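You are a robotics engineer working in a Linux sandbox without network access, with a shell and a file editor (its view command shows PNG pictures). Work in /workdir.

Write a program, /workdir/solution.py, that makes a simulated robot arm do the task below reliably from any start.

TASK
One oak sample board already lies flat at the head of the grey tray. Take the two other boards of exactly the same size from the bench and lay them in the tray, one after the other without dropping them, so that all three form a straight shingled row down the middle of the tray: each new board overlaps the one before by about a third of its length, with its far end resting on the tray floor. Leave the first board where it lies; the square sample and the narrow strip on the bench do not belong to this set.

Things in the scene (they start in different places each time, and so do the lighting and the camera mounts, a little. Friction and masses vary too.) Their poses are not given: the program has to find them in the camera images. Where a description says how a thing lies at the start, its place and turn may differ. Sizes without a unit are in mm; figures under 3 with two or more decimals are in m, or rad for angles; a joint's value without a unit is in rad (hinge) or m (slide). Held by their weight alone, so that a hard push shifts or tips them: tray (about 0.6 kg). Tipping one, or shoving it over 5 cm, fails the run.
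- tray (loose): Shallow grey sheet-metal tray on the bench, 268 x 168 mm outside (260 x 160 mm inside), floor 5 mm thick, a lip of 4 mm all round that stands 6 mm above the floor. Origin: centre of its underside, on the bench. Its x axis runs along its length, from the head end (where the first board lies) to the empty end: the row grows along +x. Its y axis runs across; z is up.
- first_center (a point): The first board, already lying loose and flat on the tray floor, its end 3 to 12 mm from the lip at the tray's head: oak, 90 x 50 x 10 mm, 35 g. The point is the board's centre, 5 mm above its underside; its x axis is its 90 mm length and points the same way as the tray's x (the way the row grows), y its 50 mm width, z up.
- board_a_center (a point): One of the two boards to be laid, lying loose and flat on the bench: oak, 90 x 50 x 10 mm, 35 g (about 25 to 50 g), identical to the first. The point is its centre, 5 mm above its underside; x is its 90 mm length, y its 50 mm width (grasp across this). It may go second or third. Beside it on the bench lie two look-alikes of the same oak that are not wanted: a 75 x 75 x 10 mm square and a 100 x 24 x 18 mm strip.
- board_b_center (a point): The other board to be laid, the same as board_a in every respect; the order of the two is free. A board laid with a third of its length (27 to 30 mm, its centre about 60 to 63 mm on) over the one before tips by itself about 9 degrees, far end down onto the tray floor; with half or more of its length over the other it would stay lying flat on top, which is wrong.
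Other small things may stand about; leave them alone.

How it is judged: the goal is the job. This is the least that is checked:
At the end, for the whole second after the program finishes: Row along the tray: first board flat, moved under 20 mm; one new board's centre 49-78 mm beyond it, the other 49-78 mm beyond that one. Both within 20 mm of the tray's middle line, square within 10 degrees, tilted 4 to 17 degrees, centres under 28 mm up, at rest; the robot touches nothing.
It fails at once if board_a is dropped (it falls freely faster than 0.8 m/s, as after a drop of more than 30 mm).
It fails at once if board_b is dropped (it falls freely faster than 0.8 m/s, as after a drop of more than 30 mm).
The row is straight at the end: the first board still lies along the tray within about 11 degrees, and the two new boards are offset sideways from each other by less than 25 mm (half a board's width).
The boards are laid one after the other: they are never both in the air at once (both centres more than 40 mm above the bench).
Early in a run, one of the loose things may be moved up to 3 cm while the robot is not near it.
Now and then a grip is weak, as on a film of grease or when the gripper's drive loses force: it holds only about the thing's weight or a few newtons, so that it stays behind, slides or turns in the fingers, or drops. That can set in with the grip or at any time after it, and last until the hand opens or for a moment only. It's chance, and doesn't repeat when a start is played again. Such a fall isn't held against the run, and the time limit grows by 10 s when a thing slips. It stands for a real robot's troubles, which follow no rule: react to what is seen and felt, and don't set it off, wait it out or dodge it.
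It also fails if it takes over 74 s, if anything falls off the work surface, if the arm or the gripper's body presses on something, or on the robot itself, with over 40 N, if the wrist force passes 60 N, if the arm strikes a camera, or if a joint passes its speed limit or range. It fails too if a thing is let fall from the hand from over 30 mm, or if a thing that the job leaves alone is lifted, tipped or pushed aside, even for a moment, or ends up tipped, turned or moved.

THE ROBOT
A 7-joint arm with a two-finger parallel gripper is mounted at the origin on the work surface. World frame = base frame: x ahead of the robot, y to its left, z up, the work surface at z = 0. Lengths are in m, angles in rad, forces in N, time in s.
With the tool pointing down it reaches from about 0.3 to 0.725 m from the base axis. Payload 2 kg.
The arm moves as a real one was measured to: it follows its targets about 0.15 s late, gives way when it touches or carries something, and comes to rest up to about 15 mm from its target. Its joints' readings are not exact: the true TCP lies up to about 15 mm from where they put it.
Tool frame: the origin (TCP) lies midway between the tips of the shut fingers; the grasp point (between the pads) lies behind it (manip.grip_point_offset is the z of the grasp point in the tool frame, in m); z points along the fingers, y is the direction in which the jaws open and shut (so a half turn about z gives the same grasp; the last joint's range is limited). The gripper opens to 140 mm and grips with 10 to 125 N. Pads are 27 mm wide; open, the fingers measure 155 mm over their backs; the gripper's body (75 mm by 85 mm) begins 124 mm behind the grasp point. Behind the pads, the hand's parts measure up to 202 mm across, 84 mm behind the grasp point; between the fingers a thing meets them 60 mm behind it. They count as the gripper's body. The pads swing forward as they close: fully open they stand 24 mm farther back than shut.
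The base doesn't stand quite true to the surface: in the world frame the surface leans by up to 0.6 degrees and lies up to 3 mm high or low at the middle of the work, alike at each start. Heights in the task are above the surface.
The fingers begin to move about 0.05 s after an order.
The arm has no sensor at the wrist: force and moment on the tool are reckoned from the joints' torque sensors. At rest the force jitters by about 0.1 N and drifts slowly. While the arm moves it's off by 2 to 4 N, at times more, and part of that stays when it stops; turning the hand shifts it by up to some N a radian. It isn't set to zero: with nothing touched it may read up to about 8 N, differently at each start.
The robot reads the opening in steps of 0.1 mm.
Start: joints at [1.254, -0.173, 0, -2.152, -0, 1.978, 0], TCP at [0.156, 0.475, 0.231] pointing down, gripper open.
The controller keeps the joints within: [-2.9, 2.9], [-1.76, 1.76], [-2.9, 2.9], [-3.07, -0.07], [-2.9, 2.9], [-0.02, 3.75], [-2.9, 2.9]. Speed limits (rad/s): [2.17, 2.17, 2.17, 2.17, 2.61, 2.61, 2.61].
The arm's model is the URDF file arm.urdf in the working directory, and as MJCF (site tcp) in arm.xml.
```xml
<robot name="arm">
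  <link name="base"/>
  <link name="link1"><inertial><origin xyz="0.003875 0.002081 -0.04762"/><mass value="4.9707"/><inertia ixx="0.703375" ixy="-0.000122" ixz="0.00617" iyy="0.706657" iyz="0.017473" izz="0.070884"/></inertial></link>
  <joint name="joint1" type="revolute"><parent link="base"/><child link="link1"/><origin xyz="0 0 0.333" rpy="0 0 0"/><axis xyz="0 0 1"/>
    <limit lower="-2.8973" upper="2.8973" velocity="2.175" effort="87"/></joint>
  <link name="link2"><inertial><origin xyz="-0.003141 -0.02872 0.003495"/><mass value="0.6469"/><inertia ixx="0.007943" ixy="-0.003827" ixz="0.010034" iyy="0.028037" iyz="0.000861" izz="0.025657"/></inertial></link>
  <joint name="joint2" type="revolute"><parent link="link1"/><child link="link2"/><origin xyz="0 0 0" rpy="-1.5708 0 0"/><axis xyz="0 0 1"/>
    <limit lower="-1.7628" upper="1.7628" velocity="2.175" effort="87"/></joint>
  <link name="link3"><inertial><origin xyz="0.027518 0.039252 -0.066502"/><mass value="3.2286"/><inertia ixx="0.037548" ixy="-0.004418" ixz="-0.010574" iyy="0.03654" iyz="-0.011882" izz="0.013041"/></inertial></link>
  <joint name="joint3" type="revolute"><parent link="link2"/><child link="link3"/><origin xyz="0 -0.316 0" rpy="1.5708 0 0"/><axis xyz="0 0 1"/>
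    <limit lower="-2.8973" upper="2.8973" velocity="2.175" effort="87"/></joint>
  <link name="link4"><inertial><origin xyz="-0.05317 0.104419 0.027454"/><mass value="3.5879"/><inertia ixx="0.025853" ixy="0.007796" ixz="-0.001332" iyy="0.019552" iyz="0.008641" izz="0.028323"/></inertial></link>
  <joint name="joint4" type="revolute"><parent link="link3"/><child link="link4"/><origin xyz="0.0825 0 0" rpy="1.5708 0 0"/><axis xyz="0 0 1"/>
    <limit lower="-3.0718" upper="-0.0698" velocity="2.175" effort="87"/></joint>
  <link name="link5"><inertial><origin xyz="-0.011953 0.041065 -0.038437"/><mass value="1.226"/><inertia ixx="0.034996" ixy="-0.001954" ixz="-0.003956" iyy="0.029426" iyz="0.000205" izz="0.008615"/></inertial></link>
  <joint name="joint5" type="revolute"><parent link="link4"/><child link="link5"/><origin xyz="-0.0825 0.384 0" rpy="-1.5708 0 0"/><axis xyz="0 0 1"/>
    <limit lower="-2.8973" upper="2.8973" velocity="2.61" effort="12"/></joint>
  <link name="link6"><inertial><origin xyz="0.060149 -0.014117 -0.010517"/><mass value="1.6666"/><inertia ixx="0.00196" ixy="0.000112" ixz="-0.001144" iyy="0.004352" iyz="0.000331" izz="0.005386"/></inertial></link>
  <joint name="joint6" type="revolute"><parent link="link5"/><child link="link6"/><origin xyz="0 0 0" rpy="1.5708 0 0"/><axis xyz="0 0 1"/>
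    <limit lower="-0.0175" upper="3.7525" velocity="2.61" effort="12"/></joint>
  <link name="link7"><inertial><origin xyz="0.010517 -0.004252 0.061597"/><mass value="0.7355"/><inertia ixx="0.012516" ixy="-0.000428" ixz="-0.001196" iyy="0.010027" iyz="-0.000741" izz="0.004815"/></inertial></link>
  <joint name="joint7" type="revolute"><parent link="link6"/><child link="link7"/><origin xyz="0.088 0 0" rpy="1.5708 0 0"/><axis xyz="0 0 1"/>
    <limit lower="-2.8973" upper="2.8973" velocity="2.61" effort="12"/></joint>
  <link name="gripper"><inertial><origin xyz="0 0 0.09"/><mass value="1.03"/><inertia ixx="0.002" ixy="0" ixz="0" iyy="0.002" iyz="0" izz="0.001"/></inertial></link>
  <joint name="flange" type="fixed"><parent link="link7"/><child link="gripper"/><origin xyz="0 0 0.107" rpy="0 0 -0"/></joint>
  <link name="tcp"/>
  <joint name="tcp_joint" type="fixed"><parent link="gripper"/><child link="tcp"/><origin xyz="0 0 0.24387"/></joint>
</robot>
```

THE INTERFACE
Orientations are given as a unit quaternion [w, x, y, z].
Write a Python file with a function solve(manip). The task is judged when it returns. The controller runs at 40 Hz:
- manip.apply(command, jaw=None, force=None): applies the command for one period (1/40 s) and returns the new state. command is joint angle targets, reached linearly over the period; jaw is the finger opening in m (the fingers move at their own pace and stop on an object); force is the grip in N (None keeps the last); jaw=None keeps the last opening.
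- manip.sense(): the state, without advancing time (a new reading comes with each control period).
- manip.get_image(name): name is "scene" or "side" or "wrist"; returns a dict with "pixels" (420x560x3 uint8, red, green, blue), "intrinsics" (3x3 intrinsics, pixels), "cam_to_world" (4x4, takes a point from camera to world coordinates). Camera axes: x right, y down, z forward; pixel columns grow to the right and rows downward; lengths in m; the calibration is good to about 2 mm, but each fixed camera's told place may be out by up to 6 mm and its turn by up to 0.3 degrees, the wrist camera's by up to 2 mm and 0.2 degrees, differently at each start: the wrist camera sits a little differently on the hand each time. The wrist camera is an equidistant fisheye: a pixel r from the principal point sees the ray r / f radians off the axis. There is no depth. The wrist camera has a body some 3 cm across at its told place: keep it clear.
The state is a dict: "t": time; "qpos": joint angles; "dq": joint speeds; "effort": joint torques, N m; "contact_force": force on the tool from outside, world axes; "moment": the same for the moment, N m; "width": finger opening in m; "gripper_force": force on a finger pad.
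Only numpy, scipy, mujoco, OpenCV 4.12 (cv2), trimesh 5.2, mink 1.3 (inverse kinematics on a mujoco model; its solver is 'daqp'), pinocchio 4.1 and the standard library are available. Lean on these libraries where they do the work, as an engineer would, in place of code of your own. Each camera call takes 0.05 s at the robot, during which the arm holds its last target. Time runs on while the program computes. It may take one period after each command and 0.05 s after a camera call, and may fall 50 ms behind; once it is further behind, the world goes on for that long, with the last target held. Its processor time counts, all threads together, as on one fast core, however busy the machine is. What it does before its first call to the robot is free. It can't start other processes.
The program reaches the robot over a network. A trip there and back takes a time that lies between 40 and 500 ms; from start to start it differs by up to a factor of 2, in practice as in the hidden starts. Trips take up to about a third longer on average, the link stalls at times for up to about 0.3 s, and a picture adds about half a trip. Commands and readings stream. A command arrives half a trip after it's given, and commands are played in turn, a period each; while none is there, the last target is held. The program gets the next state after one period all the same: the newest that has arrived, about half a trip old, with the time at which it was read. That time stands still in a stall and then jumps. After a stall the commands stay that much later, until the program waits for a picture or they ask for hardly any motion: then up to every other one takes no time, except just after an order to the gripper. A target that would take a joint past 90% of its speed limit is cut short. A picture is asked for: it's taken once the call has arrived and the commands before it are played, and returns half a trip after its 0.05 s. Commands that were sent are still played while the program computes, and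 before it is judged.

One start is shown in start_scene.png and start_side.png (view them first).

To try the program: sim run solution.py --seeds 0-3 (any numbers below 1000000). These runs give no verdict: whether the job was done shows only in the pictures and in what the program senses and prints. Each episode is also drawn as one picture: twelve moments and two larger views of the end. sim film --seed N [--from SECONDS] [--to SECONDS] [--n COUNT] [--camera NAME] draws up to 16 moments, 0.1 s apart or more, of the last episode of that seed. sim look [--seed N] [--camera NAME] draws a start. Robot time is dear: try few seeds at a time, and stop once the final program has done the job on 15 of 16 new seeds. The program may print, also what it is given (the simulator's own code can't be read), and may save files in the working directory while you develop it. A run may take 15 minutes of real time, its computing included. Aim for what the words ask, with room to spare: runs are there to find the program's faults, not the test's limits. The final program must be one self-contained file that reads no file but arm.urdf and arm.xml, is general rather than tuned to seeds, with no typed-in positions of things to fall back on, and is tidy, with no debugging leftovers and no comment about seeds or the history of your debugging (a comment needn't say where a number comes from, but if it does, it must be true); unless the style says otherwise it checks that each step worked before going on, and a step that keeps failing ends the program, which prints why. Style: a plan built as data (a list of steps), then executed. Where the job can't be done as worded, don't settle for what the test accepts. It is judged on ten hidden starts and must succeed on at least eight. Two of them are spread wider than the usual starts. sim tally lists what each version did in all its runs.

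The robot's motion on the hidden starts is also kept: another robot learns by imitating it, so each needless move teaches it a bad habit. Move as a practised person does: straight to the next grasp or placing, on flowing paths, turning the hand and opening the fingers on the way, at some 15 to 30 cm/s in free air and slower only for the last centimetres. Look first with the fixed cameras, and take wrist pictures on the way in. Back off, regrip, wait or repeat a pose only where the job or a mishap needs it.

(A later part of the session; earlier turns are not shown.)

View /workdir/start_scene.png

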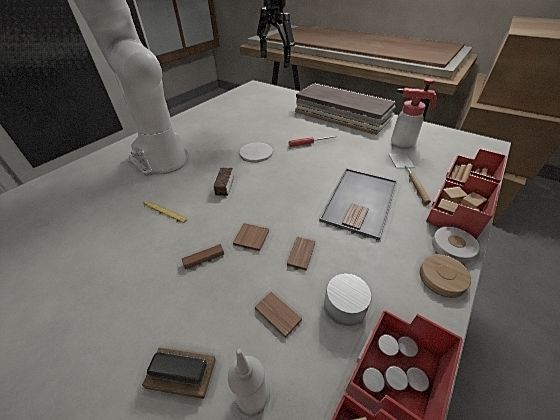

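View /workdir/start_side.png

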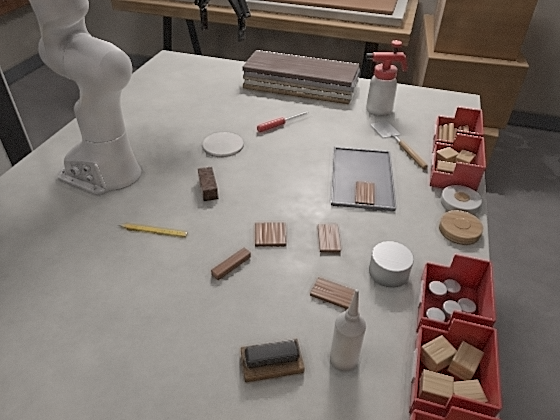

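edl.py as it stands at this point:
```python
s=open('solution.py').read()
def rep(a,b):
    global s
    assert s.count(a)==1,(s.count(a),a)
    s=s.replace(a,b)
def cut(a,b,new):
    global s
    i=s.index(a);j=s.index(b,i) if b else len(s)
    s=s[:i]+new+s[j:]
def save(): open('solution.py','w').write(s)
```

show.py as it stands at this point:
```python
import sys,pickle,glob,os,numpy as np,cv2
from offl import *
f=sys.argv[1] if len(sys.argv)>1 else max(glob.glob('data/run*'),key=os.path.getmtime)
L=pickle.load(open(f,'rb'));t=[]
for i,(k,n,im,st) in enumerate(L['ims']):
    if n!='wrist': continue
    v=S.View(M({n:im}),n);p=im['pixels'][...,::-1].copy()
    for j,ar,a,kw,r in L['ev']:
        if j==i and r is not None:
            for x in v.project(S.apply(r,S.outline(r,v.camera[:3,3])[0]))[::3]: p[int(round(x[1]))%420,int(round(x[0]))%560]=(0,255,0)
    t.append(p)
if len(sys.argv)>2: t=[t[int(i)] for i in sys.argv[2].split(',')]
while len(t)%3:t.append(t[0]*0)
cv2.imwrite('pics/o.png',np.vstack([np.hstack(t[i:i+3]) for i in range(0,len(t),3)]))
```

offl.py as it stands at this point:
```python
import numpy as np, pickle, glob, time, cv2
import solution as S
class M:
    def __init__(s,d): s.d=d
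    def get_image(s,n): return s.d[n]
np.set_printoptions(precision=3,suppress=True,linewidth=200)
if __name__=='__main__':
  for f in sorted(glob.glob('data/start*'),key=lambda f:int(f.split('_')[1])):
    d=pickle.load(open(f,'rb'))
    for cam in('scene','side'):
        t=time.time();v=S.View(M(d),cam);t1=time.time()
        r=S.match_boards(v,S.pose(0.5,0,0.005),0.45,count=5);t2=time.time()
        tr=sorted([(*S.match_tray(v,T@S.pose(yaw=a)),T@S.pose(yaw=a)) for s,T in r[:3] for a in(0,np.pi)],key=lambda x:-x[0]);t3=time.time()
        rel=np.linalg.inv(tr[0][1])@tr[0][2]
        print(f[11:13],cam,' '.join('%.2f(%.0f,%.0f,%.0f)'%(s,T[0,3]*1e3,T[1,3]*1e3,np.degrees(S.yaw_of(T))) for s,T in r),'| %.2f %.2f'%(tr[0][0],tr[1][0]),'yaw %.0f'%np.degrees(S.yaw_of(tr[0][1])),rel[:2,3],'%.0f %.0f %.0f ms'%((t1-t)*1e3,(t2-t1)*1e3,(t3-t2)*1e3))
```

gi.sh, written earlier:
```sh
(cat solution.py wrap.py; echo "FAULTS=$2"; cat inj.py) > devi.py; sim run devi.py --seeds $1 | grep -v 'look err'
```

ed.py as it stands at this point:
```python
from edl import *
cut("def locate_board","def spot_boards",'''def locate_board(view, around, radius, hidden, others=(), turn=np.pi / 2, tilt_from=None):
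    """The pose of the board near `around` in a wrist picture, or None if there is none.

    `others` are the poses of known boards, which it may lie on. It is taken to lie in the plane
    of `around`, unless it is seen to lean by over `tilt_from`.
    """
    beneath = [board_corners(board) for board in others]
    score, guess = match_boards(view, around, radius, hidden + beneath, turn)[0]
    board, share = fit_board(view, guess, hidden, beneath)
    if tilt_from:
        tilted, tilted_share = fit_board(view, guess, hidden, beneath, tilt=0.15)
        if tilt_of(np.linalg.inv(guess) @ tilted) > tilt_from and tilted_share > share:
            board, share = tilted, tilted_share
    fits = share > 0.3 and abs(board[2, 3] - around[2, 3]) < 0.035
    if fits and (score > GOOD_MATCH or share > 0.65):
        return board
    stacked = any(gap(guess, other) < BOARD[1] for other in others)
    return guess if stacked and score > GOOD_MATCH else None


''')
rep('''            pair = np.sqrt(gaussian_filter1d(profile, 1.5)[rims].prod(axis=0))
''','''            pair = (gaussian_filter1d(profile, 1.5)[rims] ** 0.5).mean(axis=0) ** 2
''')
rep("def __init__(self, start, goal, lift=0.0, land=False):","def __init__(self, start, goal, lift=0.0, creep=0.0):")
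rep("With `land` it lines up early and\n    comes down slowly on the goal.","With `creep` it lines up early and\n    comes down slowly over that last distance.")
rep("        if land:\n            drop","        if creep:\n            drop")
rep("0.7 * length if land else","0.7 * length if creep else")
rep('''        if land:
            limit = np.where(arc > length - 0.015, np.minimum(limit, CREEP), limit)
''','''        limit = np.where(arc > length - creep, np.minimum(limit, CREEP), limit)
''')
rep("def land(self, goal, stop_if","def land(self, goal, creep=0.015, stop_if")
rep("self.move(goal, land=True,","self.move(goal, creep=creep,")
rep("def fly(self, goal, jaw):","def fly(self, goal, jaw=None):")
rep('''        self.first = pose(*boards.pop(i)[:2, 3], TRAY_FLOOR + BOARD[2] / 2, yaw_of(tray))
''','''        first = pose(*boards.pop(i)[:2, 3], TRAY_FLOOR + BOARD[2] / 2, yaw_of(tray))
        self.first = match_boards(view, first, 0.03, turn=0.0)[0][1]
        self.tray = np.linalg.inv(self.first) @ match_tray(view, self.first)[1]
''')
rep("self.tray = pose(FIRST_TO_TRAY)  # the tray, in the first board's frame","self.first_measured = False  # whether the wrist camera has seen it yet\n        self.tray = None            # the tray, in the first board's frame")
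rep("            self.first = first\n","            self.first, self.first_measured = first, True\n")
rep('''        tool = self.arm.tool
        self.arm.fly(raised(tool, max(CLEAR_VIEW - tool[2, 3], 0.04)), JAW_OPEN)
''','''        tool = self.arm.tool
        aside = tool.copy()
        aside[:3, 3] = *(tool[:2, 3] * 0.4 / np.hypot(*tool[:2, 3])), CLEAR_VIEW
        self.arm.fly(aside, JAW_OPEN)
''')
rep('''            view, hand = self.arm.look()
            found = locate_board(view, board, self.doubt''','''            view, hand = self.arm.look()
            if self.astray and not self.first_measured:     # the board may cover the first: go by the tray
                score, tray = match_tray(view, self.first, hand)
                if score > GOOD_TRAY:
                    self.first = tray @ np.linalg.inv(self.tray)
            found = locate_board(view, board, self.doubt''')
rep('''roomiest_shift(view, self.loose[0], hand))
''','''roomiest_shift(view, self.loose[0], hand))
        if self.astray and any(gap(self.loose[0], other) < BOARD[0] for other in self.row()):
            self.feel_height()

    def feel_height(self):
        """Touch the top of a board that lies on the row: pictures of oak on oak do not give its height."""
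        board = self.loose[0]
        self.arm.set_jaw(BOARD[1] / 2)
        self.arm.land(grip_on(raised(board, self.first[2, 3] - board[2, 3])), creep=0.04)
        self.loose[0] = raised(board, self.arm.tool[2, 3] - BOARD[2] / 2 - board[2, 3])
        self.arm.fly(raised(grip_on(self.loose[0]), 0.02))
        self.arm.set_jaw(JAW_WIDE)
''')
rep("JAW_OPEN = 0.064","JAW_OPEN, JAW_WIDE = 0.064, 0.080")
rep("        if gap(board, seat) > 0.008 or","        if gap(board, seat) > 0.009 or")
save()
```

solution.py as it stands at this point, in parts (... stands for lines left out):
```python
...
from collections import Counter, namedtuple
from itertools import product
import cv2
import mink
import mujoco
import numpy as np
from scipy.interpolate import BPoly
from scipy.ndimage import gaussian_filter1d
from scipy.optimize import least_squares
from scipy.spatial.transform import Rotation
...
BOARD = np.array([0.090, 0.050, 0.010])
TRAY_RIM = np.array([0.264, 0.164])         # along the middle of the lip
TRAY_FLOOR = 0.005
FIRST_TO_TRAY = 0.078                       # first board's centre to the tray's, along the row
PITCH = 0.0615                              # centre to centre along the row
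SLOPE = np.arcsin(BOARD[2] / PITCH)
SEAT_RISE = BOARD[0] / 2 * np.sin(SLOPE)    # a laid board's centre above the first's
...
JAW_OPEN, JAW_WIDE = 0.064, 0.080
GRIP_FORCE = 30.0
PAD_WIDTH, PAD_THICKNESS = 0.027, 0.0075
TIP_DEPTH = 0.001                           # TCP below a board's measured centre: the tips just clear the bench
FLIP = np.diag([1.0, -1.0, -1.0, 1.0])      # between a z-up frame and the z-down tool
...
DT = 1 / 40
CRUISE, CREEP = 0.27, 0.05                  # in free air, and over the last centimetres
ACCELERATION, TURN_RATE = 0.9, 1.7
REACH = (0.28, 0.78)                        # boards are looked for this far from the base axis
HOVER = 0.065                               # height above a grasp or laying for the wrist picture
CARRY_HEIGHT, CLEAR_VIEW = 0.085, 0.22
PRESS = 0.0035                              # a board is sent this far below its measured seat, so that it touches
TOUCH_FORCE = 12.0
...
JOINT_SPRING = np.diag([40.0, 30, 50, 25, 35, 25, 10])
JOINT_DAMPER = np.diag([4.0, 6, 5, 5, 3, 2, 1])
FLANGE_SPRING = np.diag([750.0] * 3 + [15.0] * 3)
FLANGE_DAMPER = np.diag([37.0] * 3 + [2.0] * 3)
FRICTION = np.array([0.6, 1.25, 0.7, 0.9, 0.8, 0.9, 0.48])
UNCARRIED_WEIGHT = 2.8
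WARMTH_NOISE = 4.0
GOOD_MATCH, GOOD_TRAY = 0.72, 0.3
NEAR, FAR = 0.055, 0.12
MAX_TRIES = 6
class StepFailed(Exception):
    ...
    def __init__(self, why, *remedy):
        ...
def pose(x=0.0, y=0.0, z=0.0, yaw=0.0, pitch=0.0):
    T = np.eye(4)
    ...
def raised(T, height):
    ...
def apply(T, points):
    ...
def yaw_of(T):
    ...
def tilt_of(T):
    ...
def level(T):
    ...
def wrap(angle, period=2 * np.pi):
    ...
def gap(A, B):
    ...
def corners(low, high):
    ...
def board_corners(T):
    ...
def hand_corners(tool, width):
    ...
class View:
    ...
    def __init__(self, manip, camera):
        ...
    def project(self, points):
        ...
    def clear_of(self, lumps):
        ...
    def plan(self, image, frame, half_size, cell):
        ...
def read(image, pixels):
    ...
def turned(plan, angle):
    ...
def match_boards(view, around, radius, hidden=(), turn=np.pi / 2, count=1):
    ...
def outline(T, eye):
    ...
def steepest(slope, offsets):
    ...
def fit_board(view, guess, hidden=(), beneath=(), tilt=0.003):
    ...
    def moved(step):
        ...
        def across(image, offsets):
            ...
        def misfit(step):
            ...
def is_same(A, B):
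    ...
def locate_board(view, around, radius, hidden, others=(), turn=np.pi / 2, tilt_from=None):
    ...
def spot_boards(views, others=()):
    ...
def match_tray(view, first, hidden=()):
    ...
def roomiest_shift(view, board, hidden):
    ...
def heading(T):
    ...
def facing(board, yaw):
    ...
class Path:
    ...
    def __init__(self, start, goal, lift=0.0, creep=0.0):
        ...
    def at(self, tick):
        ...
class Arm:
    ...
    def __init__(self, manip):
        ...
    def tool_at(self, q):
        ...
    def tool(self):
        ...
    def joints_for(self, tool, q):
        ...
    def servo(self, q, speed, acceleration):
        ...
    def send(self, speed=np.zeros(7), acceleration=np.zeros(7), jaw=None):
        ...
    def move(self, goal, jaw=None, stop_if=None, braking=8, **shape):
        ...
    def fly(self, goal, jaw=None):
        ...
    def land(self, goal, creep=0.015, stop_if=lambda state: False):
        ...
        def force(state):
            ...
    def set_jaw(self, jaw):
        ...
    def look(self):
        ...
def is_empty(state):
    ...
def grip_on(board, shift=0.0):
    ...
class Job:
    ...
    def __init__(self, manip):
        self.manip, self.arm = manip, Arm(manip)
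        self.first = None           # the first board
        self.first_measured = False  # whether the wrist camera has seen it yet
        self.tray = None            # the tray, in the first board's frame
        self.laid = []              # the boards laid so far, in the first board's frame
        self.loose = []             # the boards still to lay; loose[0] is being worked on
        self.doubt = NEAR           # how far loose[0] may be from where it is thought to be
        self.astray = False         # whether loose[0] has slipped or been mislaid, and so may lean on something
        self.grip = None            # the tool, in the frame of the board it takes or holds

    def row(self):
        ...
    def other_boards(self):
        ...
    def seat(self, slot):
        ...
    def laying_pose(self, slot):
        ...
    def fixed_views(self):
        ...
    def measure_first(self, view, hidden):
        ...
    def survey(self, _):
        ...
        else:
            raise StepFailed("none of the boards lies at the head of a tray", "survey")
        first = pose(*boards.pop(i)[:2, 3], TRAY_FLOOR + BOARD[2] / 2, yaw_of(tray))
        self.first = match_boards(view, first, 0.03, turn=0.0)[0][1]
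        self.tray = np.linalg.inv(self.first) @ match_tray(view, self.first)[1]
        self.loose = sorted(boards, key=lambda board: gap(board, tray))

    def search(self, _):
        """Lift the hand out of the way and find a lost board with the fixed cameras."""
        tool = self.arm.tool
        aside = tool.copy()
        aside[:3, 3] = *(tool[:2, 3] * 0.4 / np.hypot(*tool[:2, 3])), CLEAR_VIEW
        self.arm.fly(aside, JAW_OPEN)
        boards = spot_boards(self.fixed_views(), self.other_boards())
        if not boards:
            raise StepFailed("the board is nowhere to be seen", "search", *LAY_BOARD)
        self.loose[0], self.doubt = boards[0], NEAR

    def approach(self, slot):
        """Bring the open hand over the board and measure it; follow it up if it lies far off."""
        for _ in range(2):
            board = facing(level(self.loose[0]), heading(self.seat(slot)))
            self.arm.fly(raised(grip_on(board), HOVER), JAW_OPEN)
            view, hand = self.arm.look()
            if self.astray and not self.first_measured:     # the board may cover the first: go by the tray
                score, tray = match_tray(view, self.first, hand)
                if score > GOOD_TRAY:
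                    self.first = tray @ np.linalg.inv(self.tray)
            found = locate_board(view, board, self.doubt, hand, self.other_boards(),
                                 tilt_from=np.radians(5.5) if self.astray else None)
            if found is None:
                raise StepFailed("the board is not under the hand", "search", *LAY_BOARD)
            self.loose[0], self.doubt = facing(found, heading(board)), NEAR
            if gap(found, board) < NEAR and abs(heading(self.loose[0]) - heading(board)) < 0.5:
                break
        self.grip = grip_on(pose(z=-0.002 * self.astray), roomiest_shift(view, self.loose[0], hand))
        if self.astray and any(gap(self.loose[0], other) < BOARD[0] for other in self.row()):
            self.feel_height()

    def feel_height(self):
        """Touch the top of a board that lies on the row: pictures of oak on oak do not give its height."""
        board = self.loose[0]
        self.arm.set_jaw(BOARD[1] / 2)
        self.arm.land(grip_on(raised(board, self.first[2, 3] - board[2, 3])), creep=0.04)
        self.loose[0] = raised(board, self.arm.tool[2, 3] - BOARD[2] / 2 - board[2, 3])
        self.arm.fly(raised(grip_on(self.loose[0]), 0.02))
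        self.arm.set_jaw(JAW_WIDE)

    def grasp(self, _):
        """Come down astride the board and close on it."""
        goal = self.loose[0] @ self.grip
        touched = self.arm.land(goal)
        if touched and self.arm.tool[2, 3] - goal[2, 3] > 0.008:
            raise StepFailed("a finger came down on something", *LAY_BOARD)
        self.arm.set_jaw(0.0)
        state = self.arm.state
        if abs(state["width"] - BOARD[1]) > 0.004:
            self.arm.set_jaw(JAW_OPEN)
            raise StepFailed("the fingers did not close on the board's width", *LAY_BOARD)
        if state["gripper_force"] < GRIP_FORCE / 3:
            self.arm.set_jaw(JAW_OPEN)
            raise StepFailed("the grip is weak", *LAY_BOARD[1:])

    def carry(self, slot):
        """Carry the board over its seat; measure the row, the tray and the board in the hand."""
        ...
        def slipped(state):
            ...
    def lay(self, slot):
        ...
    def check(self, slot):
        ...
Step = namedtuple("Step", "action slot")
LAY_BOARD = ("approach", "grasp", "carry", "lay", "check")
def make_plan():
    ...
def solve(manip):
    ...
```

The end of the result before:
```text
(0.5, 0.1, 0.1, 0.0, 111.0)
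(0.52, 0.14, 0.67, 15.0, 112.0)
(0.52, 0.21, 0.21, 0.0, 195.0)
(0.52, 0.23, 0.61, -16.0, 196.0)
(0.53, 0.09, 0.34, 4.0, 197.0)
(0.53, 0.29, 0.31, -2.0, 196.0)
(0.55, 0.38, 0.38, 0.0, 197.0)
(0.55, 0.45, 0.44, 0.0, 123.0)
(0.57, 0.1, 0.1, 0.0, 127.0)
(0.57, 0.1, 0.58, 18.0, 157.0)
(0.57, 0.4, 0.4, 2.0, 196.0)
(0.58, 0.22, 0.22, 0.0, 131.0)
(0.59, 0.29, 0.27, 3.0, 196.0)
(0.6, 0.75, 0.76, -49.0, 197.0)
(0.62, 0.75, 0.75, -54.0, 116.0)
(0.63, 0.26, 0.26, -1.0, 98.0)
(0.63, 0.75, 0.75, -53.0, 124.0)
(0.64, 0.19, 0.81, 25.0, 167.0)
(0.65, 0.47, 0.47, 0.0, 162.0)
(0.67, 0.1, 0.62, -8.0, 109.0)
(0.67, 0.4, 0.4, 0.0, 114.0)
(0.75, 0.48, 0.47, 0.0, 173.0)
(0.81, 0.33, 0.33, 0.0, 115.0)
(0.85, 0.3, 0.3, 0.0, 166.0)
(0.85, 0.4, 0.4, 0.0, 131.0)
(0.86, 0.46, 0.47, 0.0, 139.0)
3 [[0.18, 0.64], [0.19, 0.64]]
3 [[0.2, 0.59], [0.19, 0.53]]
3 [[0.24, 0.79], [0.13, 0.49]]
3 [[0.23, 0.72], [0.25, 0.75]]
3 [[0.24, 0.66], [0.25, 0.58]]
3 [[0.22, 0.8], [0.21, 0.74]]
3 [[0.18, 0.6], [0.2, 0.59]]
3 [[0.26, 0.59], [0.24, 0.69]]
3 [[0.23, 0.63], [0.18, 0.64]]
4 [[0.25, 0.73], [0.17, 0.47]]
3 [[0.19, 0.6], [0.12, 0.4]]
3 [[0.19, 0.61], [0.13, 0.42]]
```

```bash
cd /workdir; cat > ed.py <<'E'
from edl import *
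rep('''    if tilt_from:
''','''    if score < GOOD_MATCH and share < 0.65:
        return None
    if tilt_from:
''')
cut("    fits = share > 0.3","\n\ndef spot_boards",'''    if share > 0.3 and abs(board[2, 3] - around[2, 3]) < 0.035:
        return board
    stacked = any(gap(guess, other) < BOARD[1] for other in others)     # too few of its edges show
    return guess if stacked else None
''')
save()
E
python ed.py; bash gi.sh 13 "{1:('drop',0.11),2:('drop',0.09)}"; bash gi.sh 14 "{1:('drop',0.16),2:('drop',0.14)}"
```

```text
seed 13: ran (16.52 s, 1.82 s of it while the program computed)
  peaks (forces smoothed over 0.04 s; joint_speed as a share of its limit): {'wrist_N': 6.46, 'joint_speed': 0.4}
  printed:
       tray 0.51 first in tray [-81.9  14.9   0. ] y2.3 t0.0
       tray 0.57 first in tray [-84.   8.   0.] y-0.0 t0.0
    survey 0 t=0.0 w=140.0 gf=0
       locate 0.92 ['0.88/0.0/z4.7'] [523.3 -82.9   4.7] y58.8 t0.0 | rel [-2.1 -9.4 -0.3] y-1.2 t0.0
    approach 1 t=4.0 w=64.1 gf=0
    grasp 1 t=5.3 w=48.2 gf=31 err [ 0.7 -0.1  0.6] dF [ 0.2 -0.7 -0.5] shift 0
    carry 1 t=7.2 w=0.0 gf=0
    carry (slot 1) failed: the board slipped from the fingers
       tray 0.44 first in tray [-68.   8.   0.] y-0.0 t0.0
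       locate 0.68 ['0.35/0.0/z24.1'] None | rel None
    approach 1 t=8.2 w=64.1 gf=0
    approach (slot 1) failed: the board is not under the hand
    search 1 t=9.8 w=64.1 gf=0
    search (slot 1) failed: the board is nowhere to be seen
    search 1 t=10.7 w=64.1 gf=0
    search (slot 1) failed: the board is nowhere to be seen
    search 1 t=11.7 w=64.1 gf=0
    search (slot 1) failed: the board is nowhere to be seen
    search 1 t=12.6 w=64.1 gf=0
    search (slot 1) failed: the board is nowhere to be seen
    search 1 t=13.5 w=64.1 gf=0
    search (slot 1) failed: the board is nowhere to be seen
    search 1 t=14.6 w=64.1 gf=0
    search (slot 1) failed: the board is nowhere to be seen
    Giving up.
    data/run_215774_15791.pkl
seed 13 drawn, picture: /workdir/pics/film_25_13.png
1 run
seed 14: ran (32.22 s, 0.59 s of it while the program computed)
  peaks (forces smoothed over 0.04 s; joint_speed as a share of its limit): {'wrist_N': 12.97, 'joint_speed': 0.64}
  printed:
       tray 0.45 first in tray [-94.   2.   0.] y0.0 t0.0
       tray 0.49 first in tray [-82.  -0.   0.] y0.0 t0.0
    survey 0 t=0.0 w=140.0 gf=0
       locate 0.93 ['1.00/0.1/z4.0'] [ 488.4 -157.8    4. ] y104.0 t0.1 | rel [ 4.3 -0.1 -1. ] y-1.0 t0.1
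    approach 1 t=4.2 w=64.1 gf=0
    grasp 1 t=5.5 w=48.2 gf=31 err [ 0.6 -1.2  0.6] dF [ 1.3 -2.5  0. ] shift 0
    carry 1 t=6.9 w=0.1 gf=0
    carry (slot 1) failed: the board slipped from the fingers
       tray 0.48 first in tray [-56.  -2.   0.] y0.0 t0.0
       locate 0.84 ['0.91/0.0/z19.2', '0.92/0.9/z18.7'] [506.7 -64.6  19.2] y102.9 t0.0 | rel [-29.9  15.5  15.2] y-1.5 t0.0
    approach 1 t=10.8 w=80.0 gf=0
    grasp 1 t=12.0 w=48.1 gf=30 err [ 0.6 -0.2  0.3] dF [ 0.7 -0.4  2.9] shift -15
       locate 0.87 ['0.40/0.0/z80.3', '0.42/4.4/z74.5'] [537.7  41.2  80.3] y103.8 t9.3 | rel [ 1.1  0.5 -1.2] y-1.0 t0.0
       locate 0.91 ['0.49/0.0/z14.3'] [554.9  -1.9  14.3] y104.8 t0.0 | rel [15.8 -5.3  4.3] y-0.2 t0.0
       tray 0.51 first in tray [-68.  -2.   0.] y0.0 t0.0
    carry 1 t=13.5 w=48.1 gf=30
    lay 1 t=15.4 w=63.9 gf=0 err [-0.1  0.   1.4] dF [ 1.6 -0.4 -0.1] shift -16
       locate 0.92 ['0.81/0.0/z20.8'] [539.8  56.3  20.8] y105.0 t9.4 | rel [-1.2 -1.2 -1.1] y0.2 t0.0
    check 1 t=16.4 w=64.1 gf=0
       locate 0.90 ['0.94/0.0/z2.2'] [ 513.4 -280.5    2.2] y109.4 t0.0 | rel [14.1 16.6 -2.8] y-3.1 t0.0
    approach 2 t=18.4 w=64.1 gf=0
    grasp 2 t=19.8 w=48.2 gf=32 err [-1.4 -2.5  1.6] dF [-1.6 -0.8  1.2] shift 0
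    carry 2 t=21.9 w=0.1 gf=0
    carry (slot 2) failed: the board slipped from the fingers
       locate 0.85 ['0.55/0.0/z18.3', '0.56/10.4/z15.1'] [496.6   8.7  15.1] y109.4 t10.4 | rel [-15.9  30.   12.9] y3.8 t10.4
    approach 2 t=25.8 w=80.0 gf=0
    grasp 2 t=27.0 w=46.9 gf=30 err [ 7.  -0.3  5.1] dF [ 1.1 -1.2  7.4] shift 20
       locate 0.80 ['0.55/0.0/z73.6', '0.53/9.4/z90.8'] [519.5 119.5  73.6] y103.5 t9.4 | rel [  6.6   1.4 -11.5] y-1.1 t0.0
       locate 0.84 ['0.55/0.0/z15.8'] [559.6  -1.5  15.8] y105.3 t0.0 | rel [-0.8 -4.6  1.5] y0.6 t0.0
    carry 2 t=28.4 w=46.6 gf=29
    lay 2 t=29.8 w=63.9 gf=0 err [0.2 0.2 0.3] dF [0.5 0.  1.7] shift 13
       locate 0.92 ['0.67/0.0/z23.5'] [527.  112.9  23.5] y106.7 t9.4 | rel [-2.7 -0.8 -0.1] y1.3 t0.0
    check 2 t=30.8 w=64.1 gf=0
    The three boards lie in a shingled row.
    data/run_215817_16958.pkl
seed 14 drawn, picture: /workdir/pics/film_26_14.png
1 run
```

```bash
cd /workdir; python show.py data/run_215817_16958.pkl; cp pics/o.png pics/o1.png; python show.py data/run_215774_15791.pkl
```

View /workdir/pics/o1.png

View /workdir/pics/o.png

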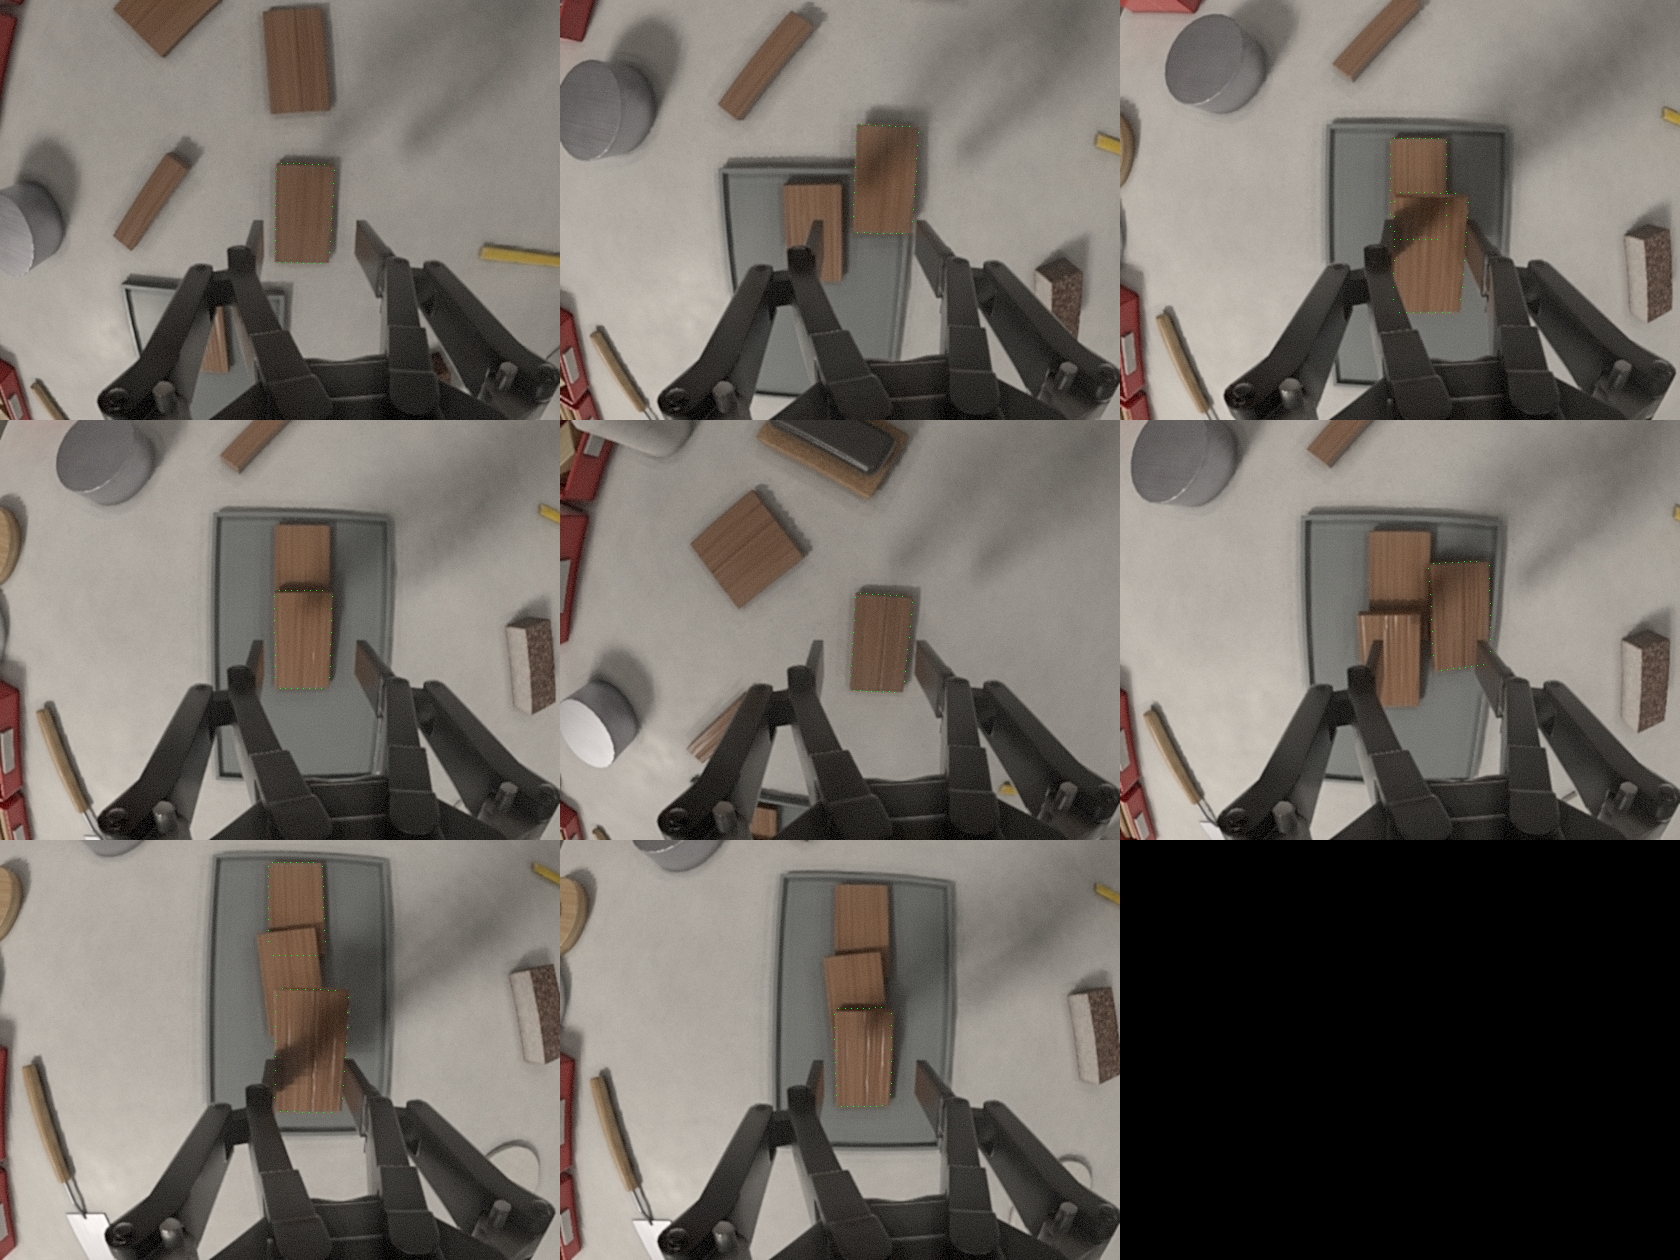

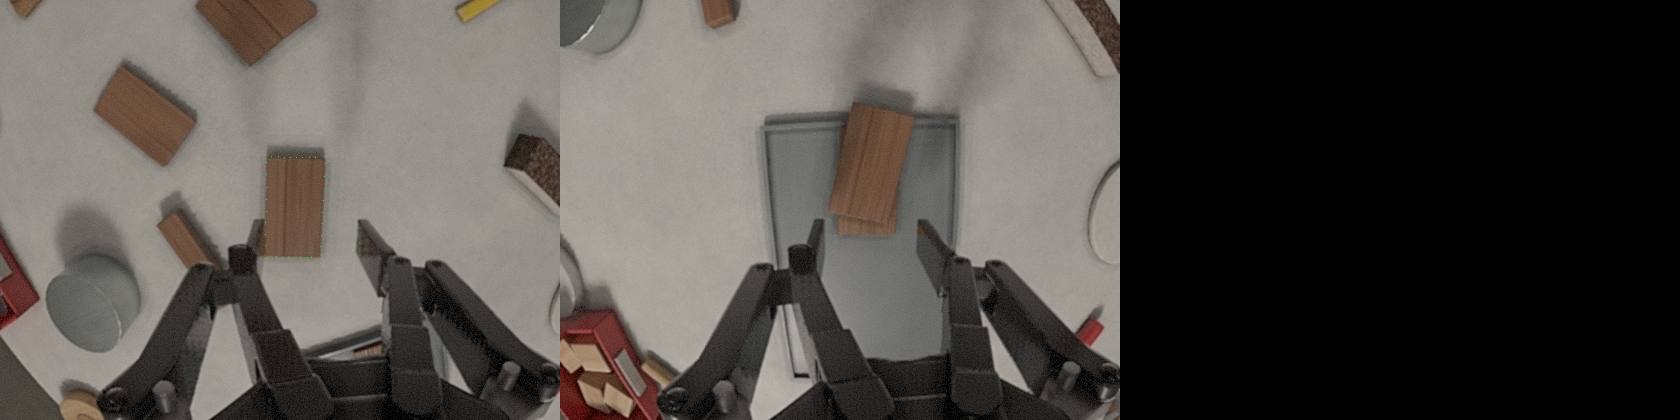

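```bash
cd /workdir; cat > o10.py <<'E'
from offl import *
t=[]
for f,j in(('data/run_215774_15791.pkl',3),('data/run_215817_16958.pkl',3),('data/run_215817_16958.pkl',4)):
  L=pickle.load(open(f,'rb'));ev=[e for e in L['ev'] if e[0]==j][-1]
  v=S.View(M({'wrist':L['ims'][j][2]}),'wrist');h=ev[2][1][:5];first=ev[2][2][0] if j==3 else ev[4]
  ar=first@S.pose(.078)
  p=v.plan(L['ims'][j][2]['pixels'][...,::-1].copy(),ar,(.17,.14),.0006).astype('f4');c=v.plan(v.clear_of(h),ar,(.17,.14),.0006)
  p[...,0]+=60*(1-c);p=p.clip(0,255).astype('u1');r,cc=p.shape[0]//2,p.shape[1]//2
  cv2.rectangle(p,(cc-220,r-137),(cc+220,r+137),(0,255,0));t.append(p)
cv2.imwrite('pics/o.png',np.hstack(t))
E
python o10.py
```

View /workdir/pics/o.png

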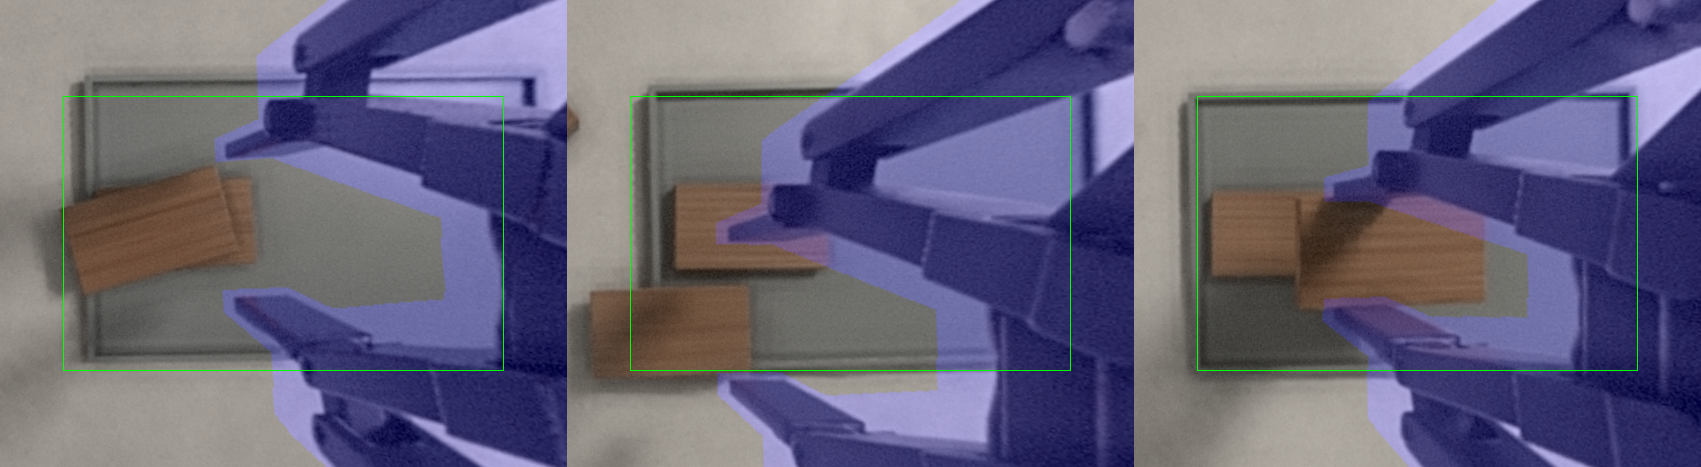

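```bash
cd /workdir; cat > ed.py <<'E'
from edl import *
cut("    if share > 0.3 and abs","\n\ndef spot_boards",'''    return board if share > 0.3 and abs(board[2, 3] - around[2, 3]) < 0.035 else None
''')
cut("    def search(","    def grasp(",'''    def search(self, _):
        """Take the hand out of the way and find a lost board with the fixed cameras."""
        aside = self.arm.tool
        aside[:3, 3] = *(aside[:2, 3] * 0.4 / np.hypot(*aside[:2, 3])), CLEAR_VIEW
        self.arm.fly(aside, JAW_OPEN)
        boards = spot_boards(self.fixed_views(), self.other_boards())
        last_seen = boards[0] if boards else self.loose[0]
        nearest = min(self.row(), key=lambda board: gap(board, last_seen))
        self.stacked = self.astray and gap(nearest, last_seen) < (BOARD[1] if boards else FAR)
        if not boards and not self.stacked:
            raise StepFailed("the board is nowhere to be seen", "search", *LAY_BOARD)
        self.loose[0], self.doubt = raised(nearest, BOARD[2]) if self.stacked else last_seen, NEAR

    def approach(self, slot):
        """Bring the open hand over the board and measure it; follow it up if it lies far off."""
        for _ in range(2):
            expected = facing(level(self.loose[0]), heading(self.seat(slot)))
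            self.arm.fly(raised(grip_on(expected), HOVER), JAW_OPEN)
            view, hand = self.arm.look()
            board = self.find_astray(view, hand, expected) if self.astray else \\
                locate_board(view, expected, NEAR, hand, self.other_boards())
            if board is None:
                raise StepFailed("the board is not under the hand", "search", *LAY_BOARD)
            board = facing(board, heading(expected))
            self.loose[0], self.doubt = board, NEAR
            if gap(board, expected) < NEAR and abs(heading(board) - heading(expected)) < 0.5:
                break
        self.grip = grip_on(pose(z=-0.002 * self.astray), 0 if self.stacked else roomiest_shift(view, board, hand))
        if self.astray and any(gap(board, other) < BOARD[0] for other in self.row()):
            self.feel_height()

    def find_astray(self, view, hand, expected):
        """Find a board that has slipped or been mislaid, and so may lie on or against anything."""
        if not self.first_measured:
            score, tray = match_tray(view, self.first, hand)
            if score > GOOD_TRAY:
                first = tray @ np.linalg.inv(self.tray)
                self.first = match_boards(view, first, 0.02, hand, turn=0.0)[0][1]
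        if not self.stacked:
            return locate_board(view, expected, self.doubt, hand, self.other_boards(), tilt_from=np.radians(5.5))
        _, *others = sorted(self.other_boards(), key=lambda board: gap(board, expected))
        return match_boards(view, expected, NEAR, hand + [board_corners(board) for board in others])[0][1]

    def feel_height(self):
        """Touch the top of a board that lies on the row: pictures of oak on oak do not give its height."""
        board = self.loose[0]
        self.arm.set_jaw(BOARD[1] / 2)
        self.arm.land(grip_on(raised(board, self.first[2, 3] - board[2, 3] - 0.003)), creep=0.04)
        self.loose[0] = raised(board, self.arm.tool[2, 3] - BOARD[2] / 2 - board[2, 3])
        self.arm.fly(raised(grip_on(self.loose[0]), 0.02))
        self.arm.set_jaw(JAW_WIDE if self.stacked else JAW_OPEN)

''')
rep("        self.grip = None ","        self.stacked = False        # whether it lies on top of a board of the row and merges with it\n        self.grip = None ")
rep('''            raise StepFailed("the grip is weak", *LAY_BOARD[1:])
''','''            raise StepFailed("the grip is weak", *LAY_BOARD[1:])
        self.stacked = False
''')
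save()
E
python ed.py; bash gi.sh 13 "{1:('drop',0.11),2:('drop',0.10)}"; bash gi.sh 15 "{1:('drop',0.06),2:('drop',0.2)}"
```

```text
seed 13: ran (31.12 s, 0.65 s of it while the program computed)
  peaks (forces smoothed over 0.04 s; joint_speed as a share of its limit): {'wrist_N': 11.25, 'joint_speed': 0.39}
  printed:
       tray 0.51 first in tray [-81.9  14.9   0. ] y2.3 t0.0
       tray 0.57 first in tray [-84.   8.   0.] y-0.0 t0.0
    survey 0 t=0.0 w=140.0 gf=0
       locate 0.92 ['0.88/0.0/z4.8'] [523.3 -82.9   4.8] y58.8 t0.0 | rel [-2.1 -9.5 -0.2] y-1.2 t0.0
    approach 1 t=4.1 w=64.1 gf=0
    grasp 1 t=5.4 w=48.2 gf=31 err [ 0.8 -0.2  0.7] dF [ 0.4 -0.4 -0.6] shift 0
    carry 1 t=7.1 w=0.0 gf=0
    carry (slot 1) failed: the board slipped from the fingers
       tray 0.43 first in tray [-68.   8.   0.] y-0.0 t0.0
       locate 0.77 ['0.68/0.0/z26.1', '0.66/1.6/z25.3'] [526.3 115.4  26.1] y64.2 t0.0 | rel [-35.1   4.1  21.3] y-12.4 t0.0
    approach 1 t=10.9 w=63.9 gf=0
    grasp 1 t=11.9 w=48.1 gf=30 err [0.9 0.  0.5] dF [-0.2 -0.8  0.8] shift 0
       locate 0.87 ['0.45/0.0/z84.1', '0.46/2.2/z81.3'] [544.7 192.4  84.1] y80.8 t9.3 | rel [0.4 1.1 2.6] y0.4 t0.0
       locate 0.87 ['0.55/0.0/z17.3'] [534.3 129.6  17.3] y76.0 t0.0 | rel [-1.2 -3.2  7.3] y-4.2 t0.0
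       tray 0.43 first in tray [-75.9   2.1   0. ] y-3.0 t0.0
    carry 1 t=13.3 w=48.1 gf=30
    lay 1 t=14.9 w=63.9 gf=0 err [-0.4 -0.2  1.6] dF [-1.9  3.7 -3.1] shift -0
       locate 0.92 ['0.80/0.1/z25.4'] [548.9 189.4  25.4] y78.9 t9.4 | rel [-0.2 -1.8  0.8] y-0.1 t0.1
    check 1 t=16.1 w=64.1 gf=0
       locate 0.93 ['1.00/0.0/z6.6'] [ 594.8 -226.9    6.6] y111.6 t0.0 | rel [-8.1  5.   1.6] y-0.9 t0.0
    approach 2 t=18.5 w=64.1 gf=0
    grasp 2 t=19.8 w=48.1 gf=31 err [ 0.8 -1.5  0.6] dF [-0.7  0.6  2.8] shift 0
    carry 2 t=22.4 w=35.5 gf=0
    carry (slot 2) failed: the board slipped from the fingers
       locate 0.87 ['0.43/0.0/z-62.0', '0.48/27.4/z6.1'] [593.1 283.6   6.1] y76.3 t27.4 | rel [ 73.7 -19.2  -0.5] y-5.3 t27.4
       locate 0.88 ['0.93/0.0/z17.5', '0.95/0.7/z17.3'] [594.8 276.8  17.5] y77.3 t0.0 | rel [-6.2 -3.2 11.4] y1.1 t0.0
    approach 2 t=24.8 w=64.1 gf=0
    grasp 2 t=26.0 w=48.1 gf=31 err [ 1.2 -0.8  0.9] dF [1.9 0.4 2.9] shift 0
       locate 0.89 ['0.42/0.0/z88.0', '0.45/3.9/z82.2'] [560.5 251.1  88. ] y79.0 t9.5 | rel [ 2.   1.3 -0.6] y-0.0 t0.0
       locate 0.92 ['0.56/0.0/z17.8'] [534.4 129.2  17.8] y76.2 t0.0 | rel [-0.4 -0.2  0.6] y0.2 t0.0
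    carry 2 t=27.4 w=48.1 gf=31
    lay 2 t=28.7 w=63.9 gf=0 err [-0.8 -0.3  1.7] dF [-0.8 -1.3  0.7] shift -2
       locate 0.91 ['0.81/0.1/z25.5'] [560.1 248.1  25.5] y79.3 t9.4 | rel [-1.4 -0.9  0.1] y0.1 t0.1
    check 2 t=29.7 w=64.1 gf=0
    The three boards lie in a shingled row.
    data/run_215934_18111.pkl
seed 13 drawn, picture: /workdir/pics/film_27_13.png
1 run
seed 15: ran (37.46 s, 0.68 s of it while the program computed)
  peaks (forces smoothed over 0.04 s; joint_speed as a share of its limit): {'wrist_N': 10.48, 'joint_speed': 0.54}
  printed:
       tray 0.62 first in tray [-81.9   5.9   0. ] y3.0 t0.0
       tray 0.67 first in tray [-80.   2.   0.] y-0.0 t0.0
    survey 0 t=0.0 w=140.0 gf=0
       locate 0.90 ['0.78/0.0/z9.0'] [589.6 -46.9   9. ] y-21.1 t0.0 | rel [  2.1 -32.2   4. ] y1.4 t0.0
    approach 1 t=3.9 w=64.1 gf=0
    grasp 1 t=5.3 w=47.9 gf=30 err [ 1.  -0.1  0.8] dF [ 0.5 -1.  -0.3] shift 0
    carry 1 t=7.5 w=0.0 gf=0
    carry (slot 1) failed: the board slipped from the fingers
       tray 0.50 first in tray [-66.   4.   0.] y1.5 t0.0
       locate 0.65 ['0.56/0.0/z28.2'] None | rel None
    approach 1 t=8.1 w=64.1 gf=0
    approach (slot 1) failed: the board is not under the hand
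    search 1 t=10.2 w=64.1 gf=0
       tray 0.47 first in tray [-66.  -8.   0.] y-0.0 t0.0
    approach 1 t=15.3 w=80.0 gf=0
    grasp 1 t=16.4 w=48.1 gf=30 err [ 0.9 -0.7  0.8] dF [-1.1 -0.   2.3] shift 0
       locate 0.91 ['0.44/0.0/z82.6', '0.46/5.0/z77.0'] [664.2 168.7  82.6] y70.4 t9.2 | rel [ 1.8 -1.5  0.9] y-0.2 t0.0
       locate 0.87 ['0.61/0.0/z19.4'] [639.4 104.5  19.4] y73.7 t0.0 | rel [-5.  -0.3  9.4] y3.2 t0.0
       tray 0.50 first in tray [-71.9  -4.1  -0. ] y3.0 t0.0
    carry 1 t=17.6 w=48.1 gf=31
    lay 1 t=19.4 w=64.1 gf=0 err [-0.   0.4  0.8] dF [-0.5  0.7  0.8] shift -2
       locate 0.93 ['0.80/0.1/z25.3'] [659.9 162.5  25.3] y71.1 t9.4 | rel [ 0.2 -2.2 -1.5] y0.4 t0.1
    check 1 t=20.4 w=64.1 gf=0
       locate 0.92 ['0.86/0.0/z6.9'] [ 513.  -184.4    6.9] y-22.5 t0.0 | rel [ 1.3 -8.8  1.9] y-0.0 t0.0
    approach 2 t=22.6 w=64.1 gf=0
    grasp 2 t=23.9 w=48.1 gf=31 err [ 0.6 -0.6  0.5] dF [ 1.5 -1.7 -3. ] shift 0
    carry 2 t=25.8 w=0.0 gf=0
    carry (slot 2) failed: the board slipped from the fingers
       locate 0.89 ['0.80/0.0/z19.6', '0.88/9.9/z21.1'] [597.6  38.   21.1] y47.9 t9.9 | rel [-57.7 -24.3  14.1] y6.3 t9.9
       locate 0.92 ['0.85/0.0/z19.6', '0.85/15.2/z16.3'] [598.2  37.5  19.6] y48.0 t0.0 | rel [-0.  -0.7 -1.4] y0.1 t0.0
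    approach 2 t=30.9 w=63.9 gf=0
    grasp 2 t=31.9 w=47.9 gf=30 err [ 0.1 -0.4  0.6] dF [-0.8  0.3  4. ] shift 0
       locate 0.90 ['0.47/0.1/z99.7', '0.53/7.9/z91.0'] [678.4 221.2  99.7] y71.6 t9.2 | rel [-1.1 -3.2  8.1] y0.9 t0.1
       locate 0.93 ['0.56/0.0/z20.5'] [639.5 104.6  20.5] y73.2 t0.0 | rel [ 0.1 -0.1  1.1] y-0.5 t0.0
    carry 2 t=33.6 w=47.9 gf=30
    lay 2 t=35.0 w=63.9 gf=0 err [-0.4 -0.5  2.3] dF [-1.5  1.3 -0.5] shift 1
       locate 0.92 ['0.79/0.0/z27.1'] [679.4 220.3  27.1] y68.6 t9.4 | rel [-0.5 -2.4 -0.9] y-1.6 t0.0
    check 2 t=36.0 w=64.1 gf=0
    The three boards lie in a shingled row.
    data/run_215983_19110.pkl
seed 15 drawn, picture: /workdir/pics/film_28_15.png
1 run
```

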